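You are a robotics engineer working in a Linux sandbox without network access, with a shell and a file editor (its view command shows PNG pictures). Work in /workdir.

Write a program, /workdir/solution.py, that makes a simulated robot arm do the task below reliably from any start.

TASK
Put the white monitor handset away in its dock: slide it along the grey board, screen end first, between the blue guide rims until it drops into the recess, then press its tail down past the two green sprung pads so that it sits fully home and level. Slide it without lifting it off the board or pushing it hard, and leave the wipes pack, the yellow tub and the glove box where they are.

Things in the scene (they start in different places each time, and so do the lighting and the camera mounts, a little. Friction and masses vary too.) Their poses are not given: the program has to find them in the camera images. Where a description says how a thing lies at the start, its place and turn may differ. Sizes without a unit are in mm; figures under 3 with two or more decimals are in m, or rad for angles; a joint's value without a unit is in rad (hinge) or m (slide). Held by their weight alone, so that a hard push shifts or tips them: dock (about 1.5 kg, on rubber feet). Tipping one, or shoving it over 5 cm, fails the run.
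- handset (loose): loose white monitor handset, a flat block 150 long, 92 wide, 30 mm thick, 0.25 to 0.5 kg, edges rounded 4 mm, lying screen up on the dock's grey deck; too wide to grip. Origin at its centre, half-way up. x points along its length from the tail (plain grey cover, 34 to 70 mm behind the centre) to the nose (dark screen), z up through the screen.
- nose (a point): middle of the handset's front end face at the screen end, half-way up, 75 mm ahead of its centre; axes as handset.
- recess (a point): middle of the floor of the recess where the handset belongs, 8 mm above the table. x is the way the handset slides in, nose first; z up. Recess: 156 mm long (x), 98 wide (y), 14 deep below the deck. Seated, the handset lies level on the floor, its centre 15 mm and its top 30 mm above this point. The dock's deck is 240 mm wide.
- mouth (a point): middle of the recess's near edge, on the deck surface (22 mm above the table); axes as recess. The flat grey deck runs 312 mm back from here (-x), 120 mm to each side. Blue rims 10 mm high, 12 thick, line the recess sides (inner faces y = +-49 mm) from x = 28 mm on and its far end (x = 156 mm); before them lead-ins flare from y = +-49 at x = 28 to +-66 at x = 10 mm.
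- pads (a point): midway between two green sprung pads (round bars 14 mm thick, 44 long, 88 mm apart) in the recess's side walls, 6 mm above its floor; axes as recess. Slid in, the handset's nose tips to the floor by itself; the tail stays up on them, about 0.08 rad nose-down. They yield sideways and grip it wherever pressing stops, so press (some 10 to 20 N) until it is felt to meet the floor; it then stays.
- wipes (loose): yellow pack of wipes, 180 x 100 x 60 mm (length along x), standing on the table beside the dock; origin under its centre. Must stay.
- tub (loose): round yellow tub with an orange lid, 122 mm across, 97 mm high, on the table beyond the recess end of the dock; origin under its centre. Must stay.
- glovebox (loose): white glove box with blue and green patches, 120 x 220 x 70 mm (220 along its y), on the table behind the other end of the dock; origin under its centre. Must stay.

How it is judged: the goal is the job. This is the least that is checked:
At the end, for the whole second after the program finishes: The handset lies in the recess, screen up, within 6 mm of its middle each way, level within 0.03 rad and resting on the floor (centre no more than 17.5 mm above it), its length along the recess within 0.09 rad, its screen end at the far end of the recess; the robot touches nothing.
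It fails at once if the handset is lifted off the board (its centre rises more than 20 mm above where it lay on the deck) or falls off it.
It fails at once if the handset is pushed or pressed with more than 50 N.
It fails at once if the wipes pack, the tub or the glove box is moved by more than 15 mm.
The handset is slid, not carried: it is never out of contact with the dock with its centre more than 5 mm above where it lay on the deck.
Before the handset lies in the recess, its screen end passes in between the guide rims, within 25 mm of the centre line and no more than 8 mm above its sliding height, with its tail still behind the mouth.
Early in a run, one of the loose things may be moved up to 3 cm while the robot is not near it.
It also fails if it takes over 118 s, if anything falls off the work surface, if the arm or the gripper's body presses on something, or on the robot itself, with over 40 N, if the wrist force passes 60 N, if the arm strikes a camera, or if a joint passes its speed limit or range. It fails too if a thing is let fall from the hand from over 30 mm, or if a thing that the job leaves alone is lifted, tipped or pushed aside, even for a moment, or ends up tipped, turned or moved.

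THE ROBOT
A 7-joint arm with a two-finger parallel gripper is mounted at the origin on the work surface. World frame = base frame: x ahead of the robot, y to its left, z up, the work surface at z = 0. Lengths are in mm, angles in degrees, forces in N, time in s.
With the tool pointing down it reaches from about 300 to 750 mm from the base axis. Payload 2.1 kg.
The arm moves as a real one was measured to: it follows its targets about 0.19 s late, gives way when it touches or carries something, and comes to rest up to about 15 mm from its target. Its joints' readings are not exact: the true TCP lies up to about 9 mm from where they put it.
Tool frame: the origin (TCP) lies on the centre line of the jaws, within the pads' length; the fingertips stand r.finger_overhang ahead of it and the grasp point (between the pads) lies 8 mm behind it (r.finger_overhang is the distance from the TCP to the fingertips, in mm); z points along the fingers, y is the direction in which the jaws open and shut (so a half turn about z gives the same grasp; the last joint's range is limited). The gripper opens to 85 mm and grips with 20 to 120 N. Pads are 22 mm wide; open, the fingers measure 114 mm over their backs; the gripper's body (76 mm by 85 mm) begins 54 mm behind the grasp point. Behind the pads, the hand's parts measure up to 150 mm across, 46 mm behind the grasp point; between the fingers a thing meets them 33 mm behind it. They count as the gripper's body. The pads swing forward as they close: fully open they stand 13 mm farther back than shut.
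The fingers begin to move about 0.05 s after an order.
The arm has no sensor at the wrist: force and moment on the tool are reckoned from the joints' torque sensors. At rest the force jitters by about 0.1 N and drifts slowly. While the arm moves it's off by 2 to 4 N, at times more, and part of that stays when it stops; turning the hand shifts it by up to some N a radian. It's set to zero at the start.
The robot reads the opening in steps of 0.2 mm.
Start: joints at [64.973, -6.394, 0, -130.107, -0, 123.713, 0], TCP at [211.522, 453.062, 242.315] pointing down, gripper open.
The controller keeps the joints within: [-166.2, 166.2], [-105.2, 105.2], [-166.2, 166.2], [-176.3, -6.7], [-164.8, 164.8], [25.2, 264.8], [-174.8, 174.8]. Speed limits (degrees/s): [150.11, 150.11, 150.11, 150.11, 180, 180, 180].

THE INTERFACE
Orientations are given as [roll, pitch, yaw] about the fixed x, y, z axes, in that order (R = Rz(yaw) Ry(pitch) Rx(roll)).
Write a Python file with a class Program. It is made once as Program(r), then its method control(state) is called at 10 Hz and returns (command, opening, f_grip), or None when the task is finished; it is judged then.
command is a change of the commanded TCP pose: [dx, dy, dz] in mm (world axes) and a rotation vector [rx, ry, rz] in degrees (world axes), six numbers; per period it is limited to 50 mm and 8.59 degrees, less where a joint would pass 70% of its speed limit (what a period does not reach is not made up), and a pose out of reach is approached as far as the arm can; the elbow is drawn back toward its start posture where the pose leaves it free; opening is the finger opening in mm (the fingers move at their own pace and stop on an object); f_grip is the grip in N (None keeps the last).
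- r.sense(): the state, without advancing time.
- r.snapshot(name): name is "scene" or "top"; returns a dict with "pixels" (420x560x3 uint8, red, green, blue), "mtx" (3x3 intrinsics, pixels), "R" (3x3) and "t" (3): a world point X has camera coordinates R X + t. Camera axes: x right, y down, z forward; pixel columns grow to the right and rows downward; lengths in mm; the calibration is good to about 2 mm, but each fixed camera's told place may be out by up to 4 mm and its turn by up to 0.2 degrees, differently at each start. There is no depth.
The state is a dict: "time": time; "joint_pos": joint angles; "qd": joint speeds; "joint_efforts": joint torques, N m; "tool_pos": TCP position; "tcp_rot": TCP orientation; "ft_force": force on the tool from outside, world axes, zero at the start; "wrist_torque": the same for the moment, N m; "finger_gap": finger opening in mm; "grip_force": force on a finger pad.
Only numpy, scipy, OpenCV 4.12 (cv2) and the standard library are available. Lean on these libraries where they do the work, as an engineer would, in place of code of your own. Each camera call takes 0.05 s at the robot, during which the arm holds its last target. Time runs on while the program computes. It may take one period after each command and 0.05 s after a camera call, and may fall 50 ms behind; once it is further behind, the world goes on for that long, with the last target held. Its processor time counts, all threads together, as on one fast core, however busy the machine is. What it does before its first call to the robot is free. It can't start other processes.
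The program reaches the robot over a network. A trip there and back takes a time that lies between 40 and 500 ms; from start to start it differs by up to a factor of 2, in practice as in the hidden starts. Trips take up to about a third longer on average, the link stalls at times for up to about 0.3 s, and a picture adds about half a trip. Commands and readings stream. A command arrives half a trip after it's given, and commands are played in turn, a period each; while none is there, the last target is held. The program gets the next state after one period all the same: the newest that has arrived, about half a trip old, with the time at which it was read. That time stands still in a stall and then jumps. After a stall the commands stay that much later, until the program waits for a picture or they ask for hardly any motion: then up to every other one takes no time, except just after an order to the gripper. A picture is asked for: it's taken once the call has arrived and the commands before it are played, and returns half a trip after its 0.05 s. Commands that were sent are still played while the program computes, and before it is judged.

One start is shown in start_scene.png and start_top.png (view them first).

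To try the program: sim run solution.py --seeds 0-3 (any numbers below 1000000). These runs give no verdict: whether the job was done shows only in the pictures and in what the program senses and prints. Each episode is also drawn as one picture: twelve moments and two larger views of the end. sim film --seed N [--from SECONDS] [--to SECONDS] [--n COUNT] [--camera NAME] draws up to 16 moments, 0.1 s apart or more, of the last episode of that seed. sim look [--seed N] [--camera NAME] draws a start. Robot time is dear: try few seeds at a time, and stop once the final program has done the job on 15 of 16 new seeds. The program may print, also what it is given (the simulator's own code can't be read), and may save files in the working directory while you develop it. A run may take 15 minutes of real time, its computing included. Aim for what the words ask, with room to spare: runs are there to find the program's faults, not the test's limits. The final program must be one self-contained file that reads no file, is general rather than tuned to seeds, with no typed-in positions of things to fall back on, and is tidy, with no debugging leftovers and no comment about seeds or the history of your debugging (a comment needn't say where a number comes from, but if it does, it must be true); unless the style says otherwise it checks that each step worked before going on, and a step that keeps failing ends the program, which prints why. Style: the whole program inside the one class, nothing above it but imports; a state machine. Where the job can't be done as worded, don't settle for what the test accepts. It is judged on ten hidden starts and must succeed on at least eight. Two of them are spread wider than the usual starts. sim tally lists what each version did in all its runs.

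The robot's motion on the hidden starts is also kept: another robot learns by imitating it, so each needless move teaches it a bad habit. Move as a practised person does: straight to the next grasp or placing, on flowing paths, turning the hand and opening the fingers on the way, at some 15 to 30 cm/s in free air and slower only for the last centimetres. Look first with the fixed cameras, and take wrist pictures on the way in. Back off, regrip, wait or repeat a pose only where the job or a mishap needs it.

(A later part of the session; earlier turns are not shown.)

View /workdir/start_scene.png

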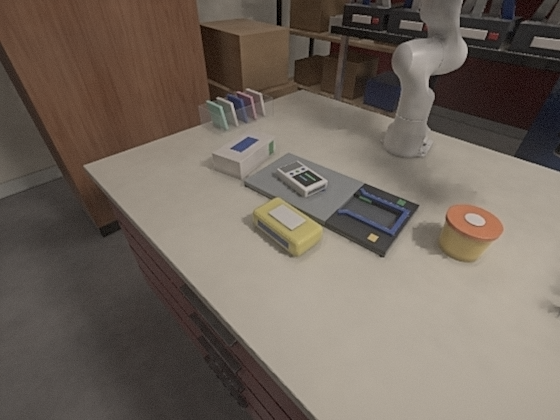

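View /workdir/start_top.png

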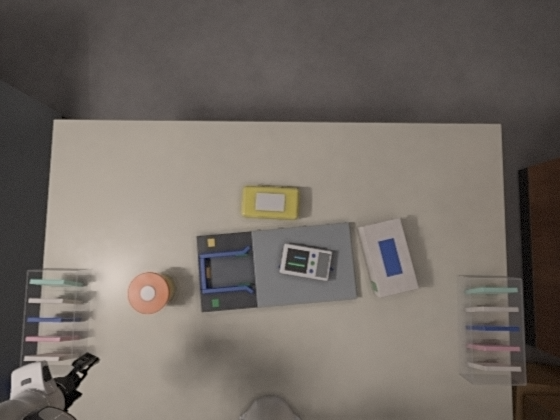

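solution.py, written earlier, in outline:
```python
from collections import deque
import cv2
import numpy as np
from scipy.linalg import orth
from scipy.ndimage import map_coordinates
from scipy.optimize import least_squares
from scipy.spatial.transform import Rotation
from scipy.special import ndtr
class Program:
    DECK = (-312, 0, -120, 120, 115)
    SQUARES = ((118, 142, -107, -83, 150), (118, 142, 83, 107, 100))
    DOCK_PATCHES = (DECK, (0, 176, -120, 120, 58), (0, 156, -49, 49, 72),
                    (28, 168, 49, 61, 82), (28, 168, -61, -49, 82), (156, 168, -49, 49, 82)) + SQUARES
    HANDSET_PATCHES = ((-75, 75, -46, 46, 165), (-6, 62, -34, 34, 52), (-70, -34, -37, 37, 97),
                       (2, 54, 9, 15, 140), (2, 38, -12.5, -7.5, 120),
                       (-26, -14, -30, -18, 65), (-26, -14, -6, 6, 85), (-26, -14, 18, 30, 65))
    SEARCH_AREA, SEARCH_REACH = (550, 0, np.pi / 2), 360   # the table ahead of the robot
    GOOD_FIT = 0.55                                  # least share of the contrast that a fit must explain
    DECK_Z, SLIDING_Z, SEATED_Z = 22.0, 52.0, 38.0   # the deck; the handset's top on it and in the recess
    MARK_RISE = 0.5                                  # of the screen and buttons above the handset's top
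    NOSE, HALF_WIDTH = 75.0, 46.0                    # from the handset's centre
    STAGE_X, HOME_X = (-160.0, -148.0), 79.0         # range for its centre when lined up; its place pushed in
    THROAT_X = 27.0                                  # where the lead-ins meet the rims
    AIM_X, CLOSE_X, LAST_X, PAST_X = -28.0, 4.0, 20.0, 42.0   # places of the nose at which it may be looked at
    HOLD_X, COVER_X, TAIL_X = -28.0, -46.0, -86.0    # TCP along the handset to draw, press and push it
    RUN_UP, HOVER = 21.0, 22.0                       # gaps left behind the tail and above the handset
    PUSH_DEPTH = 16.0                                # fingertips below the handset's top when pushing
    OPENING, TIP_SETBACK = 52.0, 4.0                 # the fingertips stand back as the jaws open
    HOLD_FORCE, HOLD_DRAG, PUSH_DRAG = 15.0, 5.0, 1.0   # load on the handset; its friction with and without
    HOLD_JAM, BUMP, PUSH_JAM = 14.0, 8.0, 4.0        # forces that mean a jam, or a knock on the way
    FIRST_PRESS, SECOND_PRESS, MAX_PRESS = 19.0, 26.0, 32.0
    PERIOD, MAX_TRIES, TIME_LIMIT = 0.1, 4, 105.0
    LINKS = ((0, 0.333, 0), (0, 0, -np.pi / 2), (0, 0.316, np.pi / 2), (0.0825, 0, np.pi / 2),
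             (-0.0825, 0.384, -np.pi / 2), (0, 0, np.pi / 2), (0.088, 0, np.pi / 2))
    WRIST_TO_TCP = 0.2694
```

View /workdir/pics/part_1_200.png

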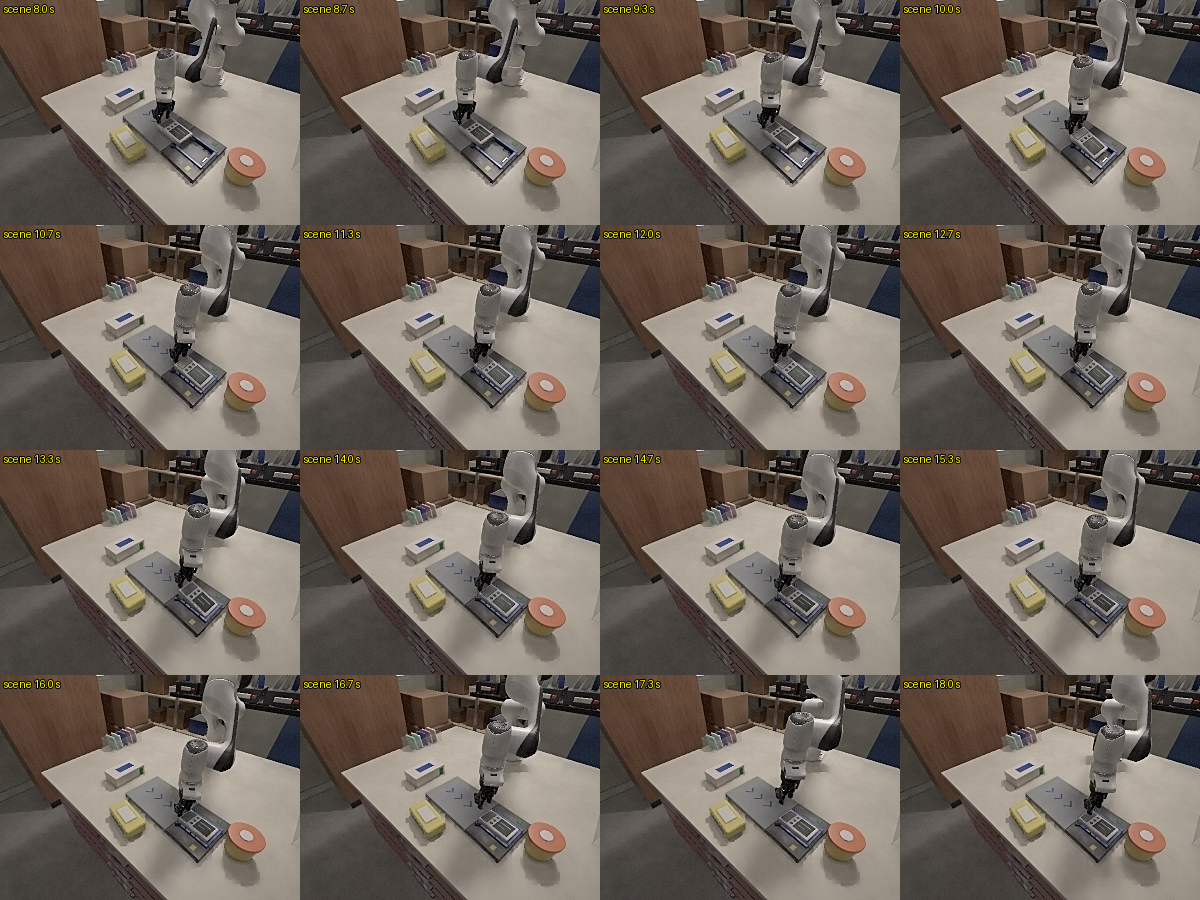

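```bash
cd /workdir; cat > dev/plan.py <<'E'
import pickle,sys,numpy as np,cv2
sys.path.insert(0,'/workdir')
from solution import Program
log,pics=pickle.load(open(f'dev/logs/{sys.argv[1]}.pkl','rb'))
out=[]
for i in map(int,sys.argv[2:]):
    n,st,d=pics[i]
    dock=[l['dock'] for l in log if l['st']['time']>=st['time']+0.3 and l['dock'] is not None][0]
    v=(None,d['mtx']@np.column_stack([d['R'],d['t']]))
    H=Program.homography(v,dock,22)@np.array([[.4,0,-30],[0,-.4,140],[0,0,1]])
    out.append(cv2.warpPerspective(d['pixels'][:,:,::-1],H,(560,700),flags=cv2.INTER_CUBIC|cv2.WARP_INVERSE_MAP))
cv2.imwrite('z1.png',np.hstack(out))
E
python3 dev/plan.py 26 0 1 5
python3 - <<'E'
import pickle,numpy as np,glob
np.set_printoptions(precision=1,suppress=True,linewidth=220)
for k in range(10,27):
    log,_=pickle.load(open(f'dev/logs/{k}.pkl','rb'))
    seq=[];out=[]
    for a,b in zip(log,log[1:]):
        if a['s']=='press':
            if b['F'][2]>4: seq.append((b['F'][2],b['h']))
            if b['s']!='press':
                if seq: out.append((round(seq[0][1],1),round(seq[-1][1],1),round(max(f for f,h in seq if h>seq[-1][1]+2),1) if seq[0][1]>seq[-1][1]+2 else None))
                seq=[]
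    e=[(a['held'][0].round(1)) for a,b in zip(log,log[1:]) if a['s']=='insert' and b['s']=='press']
    print(k,e,out)
E
```

View /workdir/z1.png

```text
10 [np.float64(73.0)] [(np.float64(-14.1), np.float64(-14.1), None)]
11 [] []
12 [] []
13 [np.float64(71.5)] [(np.float64(-14.0), np.float64(-14.1), None)]
14 [np.float64(71.4)] [(np.float64(-13.9), np.float64(-14.3), None)]
15 [np.float64(73.6)] [(np.float64(-14.0), np.float64(-14.3), None)]
16 [np.float64(73.2)] [(np.float64(-5.4), np.float64(-14.0), np.float64(5.3))]
17 [np.float64(72.7)] [(np.float64(-14.1), np.float64(-14.4), None)]
18 [np.float64(75.2)] [(np.float64(-4.4), np.float64(-14.2), np.float64(6.8))]
19 [np.float64(74.3)] [(np.float64(-6.3), np.float64(-14.7), np.float64(4.9))]
20 [np.float64(76.5)] [(np.float64(-6.1), np.float64(-14.4), np.float64(4.3))]
21 [np.float64(76.1)] [(np.float64(-13.7), np.float64(-14.0), None)]
22 [np.float64(74.9)] [(np.float64(-5.4), np.float64(-14.4), np.float64(5.8))]
23 [] [(np.float64(-4.7), np.float64(-14.2), np.float64(4.5))]
24 [np.float64(75.0)] [(np.float64(-5.3), np.float64(-14.2), np.float64(5.0))]
25 [np.float64(76.7)] [(np.float64(-6.1), np.float64(-14.5), np.float64(4.9))]
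26 [np.float64(76.9)] [(np.float64(-29.4), np.float64(-29.7), None), (np.float64(-7.0), np.float64(-14.8), np.float64(9.5)), (np.float64(-13.9), np.float64(-14.7), None), (np.float64(-13.8), np.float64(-14.6), None), (np.float64(-13.9), np.float64(-14.7), None)]
```

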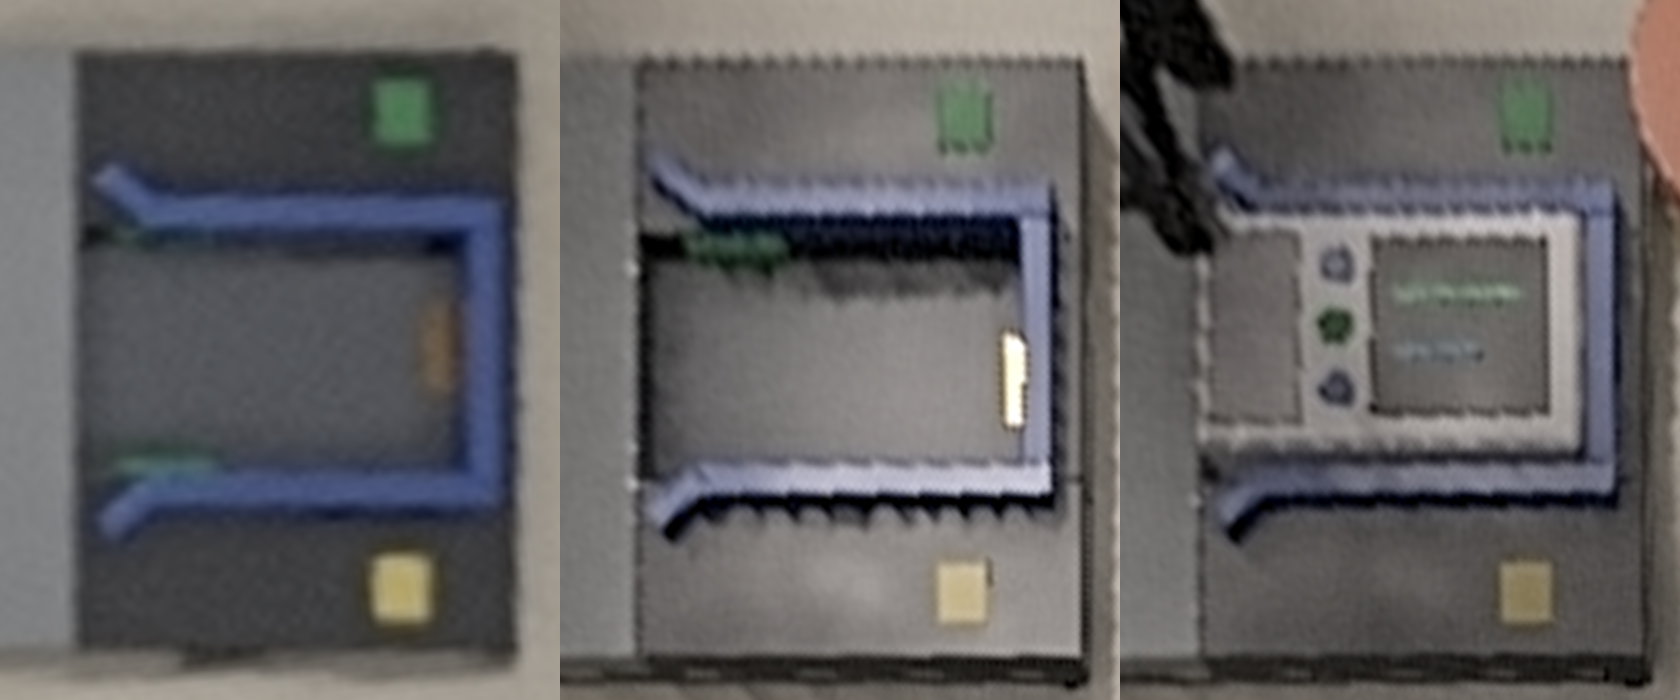

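```bash
cd /workdir; ls dev dev/* | head -80; cat > dev/tint.py <<'E'
import pickle,sys,numpy as np,cv2
sys.path.insert(0,'/workdir')
from solution import Program
np.set_printoptions(precision=1,suppress=True,linewidth=220,floatmode='fixed',sign=' ')
class R:
    finger_overhang=11
    def sense(s): return dict(tool_pos=np.zeros(3),tcp_rot=np.array([180.,0,0]))
P=Program(R())
for k in range(10,27):
    log,pics=pickle.load(open(f'dev/logs/{k}.pkl','rb'))
    print(k)
    for w in (0,1,2):
        res=[];last=None
        for i,(n,st,d) in enumerate(pics):
            c=[l['dock'] for l in log if l['st']['time']>=st['time']+0.3 and l['dock'] is not None]
            dock=c[0] if c else log[-1]['dock']
            px=d['pixels'].astype(np.float32);g=cv2.cvtColor(px,cv2.COLOR_RGB2GRAY)
            M=d['mtx']@np.column_stack([d['R'],d['t']])
            v=(g+w*(px[...,1]-px[...,2]),M)
            p,f=P.refine(v,P.square_marks,22,dock,4)
            p,f2=P.refine(v,P.dock_marks if n=='top' else P.far_end_marks,22,p)
            res.append((p,f,f2))
        home=P.compose(p,(79,0,0));q,f3=P.refine((g,M),P.face_marks,38.5,home,8);o=P.relative(home,q)
        dd=P.relative(P.compose(res[0][0],(80,0,0)),P.compose(res[1][0],(80,0,0)))
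        print('  w',w,'top %.2f'%res[0][1],'scene min %.2f %.2f'%(min(r[1] for r in res[1:]),min(r[2] for r in res[1:])),'scene-top',dd*[1,1,57.3],'seat',o*[1,1,57.3],'%.2f'%f3)
E
python3 dev/tint.py
```

```text
dev/base.py
dev/c.py
dev/exp.pkl
dev/exp.py
dev/exp9a.pkl
dev/exp9b.pkl
dev/exp_body.txt
dev/eyes.txt
dev/flip.py
dev/fr.py
dev/fr2.py
dev/g_31503.pkl
dev/g_43448.pkl
dev/go.sh
dev/grab.py
dev/head.txt
dev/inj.py
dev/kin.py
dev/mean.npy
dev/pics.py
dev/plan.py
dev/rect.py
dev/show.py
dev/snag.py
dev/t1.py
dev/t2.py
dev/t3.py
dev/t4.py
dev/t5.py
dev/t6.py
dev/t7.py
dev/t8.py
dev/t9.py
dev/traced.py
dev/vis.py
dev/wide.py
dev/wrap.txt

dev:
base.py
c.py
exp.pkl
exp.py
exp9a.pkl
exp9b.pkl
exp_body.txt
eyes.txt
flip.py
fr.py
fr2.py
g_31503.pkl
g_43448.pkl
go.sh
grab.py
head.txt
inj.py
kin.py
logs
looks
mean.npy
pics.py
plan.py
rect.py
show.py
snag.py
t1.py
t2.py
t3.py
t4.py
t5.py
t6.py
t7.py
t8.py
t9.py
traced.py
vis.py
wide.py
wrap.txt

dev/logs:
10
  w 0 top 0.94 scene min 0.89 0.94 scene-top [ 1.4  2.3  0.4] seat [ 0.6 -0.5  0.1] 0.94
  w 1 top 0.94 scene min 0.92 0.94 scene-top [ 1.2  2.4  0.3] seat [ 0.5 -0.5  0.1] 0.94
  w 2 top 0.94 scene min 0.92 0.94 scene-top [ 1.1  2.5  0.3] seat [ 0.5 -0.6  0.2] 0.94
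11
  w 0 top 0.96 scene min 0.90 0.93 scene-top [ 1.0 -2.0  0.2] seat [ 7.5  7.2  0.9] 0.28
  w 1 top 0.96 scene min 0.92 0.93 scene-top [ 1.0 -2.0  0.1] seat [ 7.6  7.2  0.9] 0.28
  w 2 top 0.95 scene min 0.89 0.90 scene-top [ 1.0 -1.8  0.1] seat [ 4.6  7.7  0.0] 0.29
12
  w 0 top 0.95 scene min 0.91 0.94 scene-top [ 4.9  3.7 -0.6] seat [ -7.4 -11.7  -2.7] 0.14
  w 1 top 0.95 scene min 0.93 0.95 scene-top [ 4.8  3.8 -0.6] seat [ -7.4 -11.8  -2.7] 0.14
  w 2 top 0.94 scene min 0.93 0.94 scene-top [ 4.7  3.9 -0.6] seat [ -7.4 -11.9  -2.7] 0.14
13
  w 0 top 0.96 scene min 0.93 0.93 scene-top [-4.4  4.9  0.1] seat [-0.1  0.0  0.2] 0.97
  w 1 top 0.95 scene min 0.94 0.93 scene-top [-4.4  5.1 -0.0] seat [-0.1 -0.1  0.2] 0.97
  w 2 top 0.94 scene min 0.93 0.93 scene-top [-4.4  5.3 -0.1] seat [-0.2 -0.3  0.2] 0.97
14
  w 0 top 0.96 scene min 0.86 0.93 scene-top [ 0.7 -4.2 -0.1] seat [ 2.4 -0.3  0.4] 0.94
  w 1 top 0.95 scene min 0.90 0.94 scene-top [ 0.7 -4.1 -0.1] seat [ 2.4 -0.4  0.4] 0.94
  w 2 top 0.94 scene min 0.91 0.93 scene-top [ 0.7 -3.9 -0.1] seat [ 2.3 -0.5  0.4] 0.94
15
  w 0 top 0.95 scene min 0.93 0.92 scene-top [-10.0   1.8   0.2] seat [-0.4 -0.1  0.2] 0.96
  w 1 top 0.95 scene min 0.95 0.93 scene-top [-10.1   2.1   0.1] seat [-0.4 -0.3  0.3] 0.96
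  w 2 top 0.94 scene min 0.94 0.93 scene-top [-10.2   2.3   0.0] seat [-0.3 -0.5  0.3] 0.96
16
  w 0 top 0.94 scene min 0.87 0.92 scene-top [-9.5 13.5  0.1] seat [-0.6 -0.3  0.2] 0.94
  w 1 top 0.94 scene min 0.89 0.93 scene-top [-9.7 13.6  0.0] seat [-0.6 -0.4  0.2] 0.94
  w 2 top 0.94 scene min 0.90 0.92 scene-top [-9.9 13.6 -0.0] seat [-0.6 -0.4  0.3] 0.94
17
  w 0 top 0.96 scene min 0.93 0.93 scene-top [-4.3  4.9  0.1] seat [ 1.8  0.0  0.2] 0.97
  w 1 top 0.95 scene min 0.94 0.93 scene-top [-4.3  5.1 -0.0] seat [ 1.7 -0.1  0.3] 0.97
  w 2 top 0.94 scene min 0.93 0.93 scene-top [-4.4  5.4 -0.1] seat [ 1.6 -0.3  0.3] 0.97
18
  w 0 top 0.95 scene min 0.91 0.94 scene-top [ 5.0  3.7 -0.6] seat [ 0.1 -0.6  0.5] 0.94
  w 1 top 0.95 scene min 0.93 0.95 scene-top [ 4.8  3.8 -0.7] seat [ 0.1 -0.7  0.5] 0.94
  w 2 top 0.94 scene min 0.93 0.94 scene-top [ 4.7  3.9 -0.6] seat [ 0.2 -0.8  0.5] 0.94
19
  w 0 top 0.95 scene min 0.93 0.93 scene-top [-10.0   1.8   0.2] seat [ 0.4 -0.2  0.3] 0.97
  w 1 top 0.95 scene min 0.95 0.93 scene-top [-10.1   2.1   0.1] seat [ 0.4 -0.4  0.4] 0.97
  w 2 top 0.94 scene min 0.94 0.93 scene-top [-10.2   2.3   0.0] seat [ 0.4 -0.6  0.4] 0.97
20
  w 0 top 0.96 scene min 0.90 0.93 scene-top [ 0.9 -1.9  0.1] seat [ 1.1 -0.6  0.0] 0.94
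  w 1 top 0.96 scene min 0.92 0.92 scene-top [ 0.9 -1.9  0.1] seat [ 1.0 -0.6  0.1] 0.94
  w 2 top 0.95 scene min 0.89 0.90 scene-top [ 0.9 -1.7  0.1] seat [ 1.1 -0.7  0.0] 0.94
21
  w 0 top 0.94 scene min 0.86 0.92 scene-top [-9.5 13.5  0.1] seat [-0.1 -0.4  0.4] 0.93
  w 1 top 0.94 scene min 0.89 0.92 scene-top [-9.7 13.6  0.0] seat [-0.0 -0.4  0.4] 0.93
  w 2 top 0.94 scene min 0.90 0.92 scene-top [-9.9 13.6 -0.0] seat [-0.0 -0.5  0.4] 0.93
22
  w 0 top 0.95 scene min 0.92 0.93 scene-top [ 3.0 -0.2  0.0] seat [ 0.3  0.1 -0.1] 0.96
  w 1 top 0.94 scene min 0.93 0.92 scene-top [ 2.8 -0.1  0.0] seat [ 0.3 -0.0 -0.1] 0.96
  w 2 top 0.94 scene min 0.91 0.91 scene-top [ 2.7  0.1  0.0] seat [ 0.3 -0.2 -0.1] 0.96
23
  w 0 top 0.96 scene min 0.86 0.93 scene-top [ 0.7 -4.3 -0.1] seat [ 1.9 -0.2  0.2] 0.95
  w 1 top 0.95 scene min 0.90 0.93 scene-top [ 0.7 -4.1 -0.1] seat [ 1.8 -0.3  0.2] 0.95
  w 2 top 0.94 scene min 0.91 0.93 scene-top [ 0.7 -4.0 -0.1] seat [ 1.8 -0.4  0.2] 0.95
24
  w 0 top 0.95 scene min 0.90 0.93 scene-top [ 1.4  7.6  0.2] seat [ 0.3 -0.3  0.2] 0.95
  w 1 top 0.95 scene min 0.93 0.94 scene-top [ 1.3  7.8  0.2] seat [ 0.3 -0.4  0.3] 0.95
  w 2 top 0.94 scene min 0.93 0.94 scene-top [ 1.2  7.9  0.1] seat [ 0.4 -0.5  0.3] 0.95
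25
  w 0 top 0.95 scene min 0.92 0.95 scene-top [-1.8  5.4 -0.1] seat [ 0.2 -0.4  0.1] 0.98
  w 1 top 0.95 scene min 0.94 0.96 scene-top [-1.9  5.7 -0.2] seat [ 0.2 -0.5  0.1] 0.98
  w 2 top 0.94 scene min 0.94 0.95 scene-top [-1.9  5.8 -0.3] seat [ 0.2 -0.6  0.2] 0.98
26
  w 0 top 0.95 scene min 0.57 0.83 scene-top [ 3.4 -1.1 -0.2] seat [-0.0 -2.2  1.2] 0.75
  w 1 top 0.95 scene min 0.77 0.86 scene-top [-0.0 -2.2  0.7] seat [ 2.1 -1.4  0.5] 0.75
  w 2 top 0.94 scene min 0.84 0.88 scene-top [ 0.5 -2.4  0.6] seat [ 2.4 -1.1  0.4] 0.75
```

```bash
cd /workdir; ls dev/looks | wc -l; ls dev/looks | head -8; cat dev/t9.py; cat > dev/tint2.py <<'E'
exec(open('dev/tint.py').read().split('for k in')[0])
for k in (10,14,16,18,22,24,25,26):
    log,pics=pickle.load(open(f'dev/logs/{k}.pkl','rb'))
    print(k)
    for w in (0,1.5):
        res=[]
        for i,(n,st,d) in enumerate(pics[:7]):
            c=[l for l in log if l['st']['time']>=st['time']+0.3 and l['held'] is not None]
            if n=='top': continue
            l=c[0] if c else log[-1]
            px=d['pixels'].astype(np.float32);g=cv2.cvtColor(px,cv2.COLOR_RGB2GRAY)
            M=d['mtx']@np.column_stack([d['R'],d['t']])
            v=(g+w*(px[...,1]-px[...,2]),M)
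            guess=l['held'] if c else np.array([79,0,0])
            z=np.interp(guess[0],[0,30,79],[52,45,40])
            p=P.search(v,P.screen_outline,z,P.compose(l['dock'],guess),45,30,5)
            p,f=P.refine(v,P.screen_marks,z+.5,p)
            res.append('%s %.2f'%(P.relative(l['dock'],p)*[1,1,57.3],f))
        print('  ',w,' '.join(res))
E
python3 dev/tint2.py
```

```text
120
scene_0.png
scene_1.png
scene_10.png
scene_11.png
scene_12.png
scene_13.png
scene_14.png
scene_15.png
exec(open('t7.py').read().split('O=[]')[0])
def look(f,k,g,z,m):
    global log,d
    log,pics=pickle.load(open(f'logs/{f}.pkl','rb'));b=Program(R);d=pics[k][2];v=b.picture('scene')
    p,c=b.refine(v,b.square_marks,22,log[-1]['dock'],32);p=b.refine(v,b.far_end_marks,22,p)[0]
    h,c2=b.refine(v,getattr(b,m),z,b.compose(p,g),8);q=b.relative(p,h)
    # best wrong fit: same search well away from the handset
    w=max(b.refine(v,b.screen_marks,52,b.search(v,b.screen_outline,52,b.compose(p,o),30,40,5))[1] for o in((-230,0,0),(-160,90,0),(-120,-110,0)))
    return np.r_[q[:2],np.degrees(q[2]),b.compose(q,(75,0,0))[:2],c,c2,w]
for m in 'face_marks','screen_marks':
    a=np.array([look(f,-1,(79,0,0),38.5,m) for f in(1,2,6,7,8,9,10,13,14,15,16)]);print('seated',m,a.mean(0),a.std(0),a[:,-1].max())
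for f,k in((3,3),(3,5),(4,4),(5,5),(5,7),(9,6)): print('snag',look(f,k,(-48,0,0),52.5,'screen_marks'))
for f,k in((1,3),(2,2)): print('inside',look(f,k,(-18,3,0),52.5,'screen_marks'))
10
   0 [-154.1  -30.5   19.7] 0.94 [-137.5  -13.5    2.9] 0.96 [-72.6   5.4  -0.0] 0.96 [-57.1   4.1   0.1] 0.96 [-33.7   1.8  -0.2] 0.96 [79.8  0.7 -0.0] 0.96
   1.5 [-154.1  -30.4   19.7] 0.94 [-137.5  -13.4    2.9] 0.95 [-72.6   5.5  -0.0] 0.95 [-57.1   4.1   0.2] 0.95 [-33.7   1.9  -0.2] 0.95 [79.8  0.7 -0.0] 0.95
14
   0 [-169.7   18.8   -3.7] 0.93 [-67.5   4.2  -0.5] 0.90 [-54.1   0.3  -0.1] 0.91 [-39.6  -2.8  -0.7] 0.92 [82.1 -3.3  0.1] 0.94
   1.5 [-169.8   18.9   -3.7] 0.92 [-67.5   4.2  -0.5] 0.89 [-54.2   0.3   0.0] 0.90 [-39.7  -2.8  -0.6] 0.91 [82.1 -3.3  0.2] 0.95
16
   0 [-178.9  -10.2    1.5] 0.95 [-77.6  13.2  -0.1] 0.94 [-61.5  12.6   0.0] 0.95 [-59.2  12.2   0.1] 0.94 [-120.2    8.7    4.7] 0.95 [-77.0  11.6   0.1] 0.95
   1.5 [-178.9  -10.1    1.5] 0.95 [-77.7  13.3  -0.1] 0.94 [-61.6  12.7   0.1] 0.95 [-59.2  12.3   0.0] 0.94 [-120.3    8.7    4.8] 0.94 [-77.0  11.6   0.0] 0.95
18
   0 [-133.0   11.0   16.1] 0.89 [-143.1   -1.3    9.3] 0.89 [-101.2    4.3    2.0] 0.94 [-29.5   2.8   1.3] 0.94 [83.8  0.4 -0.6] 0.95
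   1.5 [-133.0   11.1   16.1] 0.88 [-143.1   -1.2    9.3] 0.88 [-101.2    4.4    2.1] 0.93 [-29.5   2.9   1.3] 0.94 [83.9  0.4 -0.6] 0.93
22
   0 [-185.0   -4.3  -13.8] 0.95 [-166.2   -0.2   -1.8] 0.93 [-97.2   1.1  -1.3] 0.94 [-30.5   2.4  -0.7] 0.95 [82.3 -2.2 -0.4] 0.96
   1.5 [-185.1   -4.2  -13.8] 0.94 [-166.1   -0.1   -1.9] 0.92 [-97.2   1.2  -1.3] 0.94 [-30.5   2.5  -0.7] 0.94 [82.3 -2.2 -0.4] 0.94
24
   0 [-148.3   33.5   16.8] 0.94 [-127.2   43.0   31.7] 0.76 [-125.6   45.0   31.7] 0.90 [-143.7   -4.9    7.5] 0.95 [-95.1  -0.1   2.1] 0.96 [-32.4   4.2   1.4] 0.96
   1.5 [-148.3   33.6   16.8] 0.93 [-127.2   43.2   31.6] 0.75 [-125.7   45.1   31.7] 0.89 [-143.7   -4.8    7.5] 0.95 [-95.1  -0.0   2.1] 0.95 [-32.4   4.2   1.4] 0.95
25
   0 [-189.4   35.7  -20.2] 0.98 [-195.0   46.4  -26.9] 0.96 [-198.8   53.5  -31.9] 0.96 [-199.3   53.9  -32.2] 0.97 [-170.0   16.4   -8.2] 0.95 [-95.1  -3.0  -2.4] 0.98
   1.5 [-189.4   35.7  -20.2] 0.97 [-195.0   46.5  -26.9] 0.96 [-198.8   53.6  -31.9] 0.95 [-199.3   54.0  -32.3] 0.97 [-170.0   16.4   -8.2] 0.95 [-95.1  -2.9  -2.4] 0.98
26
   0 [-157.6    2.0   -5.3] 0.94 [-97.5  -0.8  -1.9] 0.94 [-31.6   2.0  -1.4] 0.90 [82.7  1.4 -2.2] 0.75 [83.1 -4.1  0.3] 0.75 [82.0 -4.2  0.7] 0.74
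   1.5 [-157.6    2.1   -5.3] 0.94 [-97.5  -0.7  -1.9] 0.93 [-31.6   2.1  -1.4] 0.89 [82.7  1.2 -2.0] 0.73 [83.1 -4.2  0.4] 0.75 [82.0 -4.3  0.8] 0.74
```

```bash
cd /workdir; python3 - <<'E'
import cv2,numpy as np
im=[cv2.imread(f'dev/looks/scene_{i}.png') for i in range(60)];print(im[0].shape)
h,w=im[0].shape[:2]
im=[cv2.resize(i[int(.4*h):int(.88*h),int(.35*w):int(.82*w)],(200,153),interpolation=cv2.INTER_AREA) for i in im]
cv2.imwrite('z1.png',np.vstack([np.hstack(im[r*10:r*10+10]) for r in range(6)]))
E
```

View /workdir/z1.png

```text
(420, 560, 3)
```

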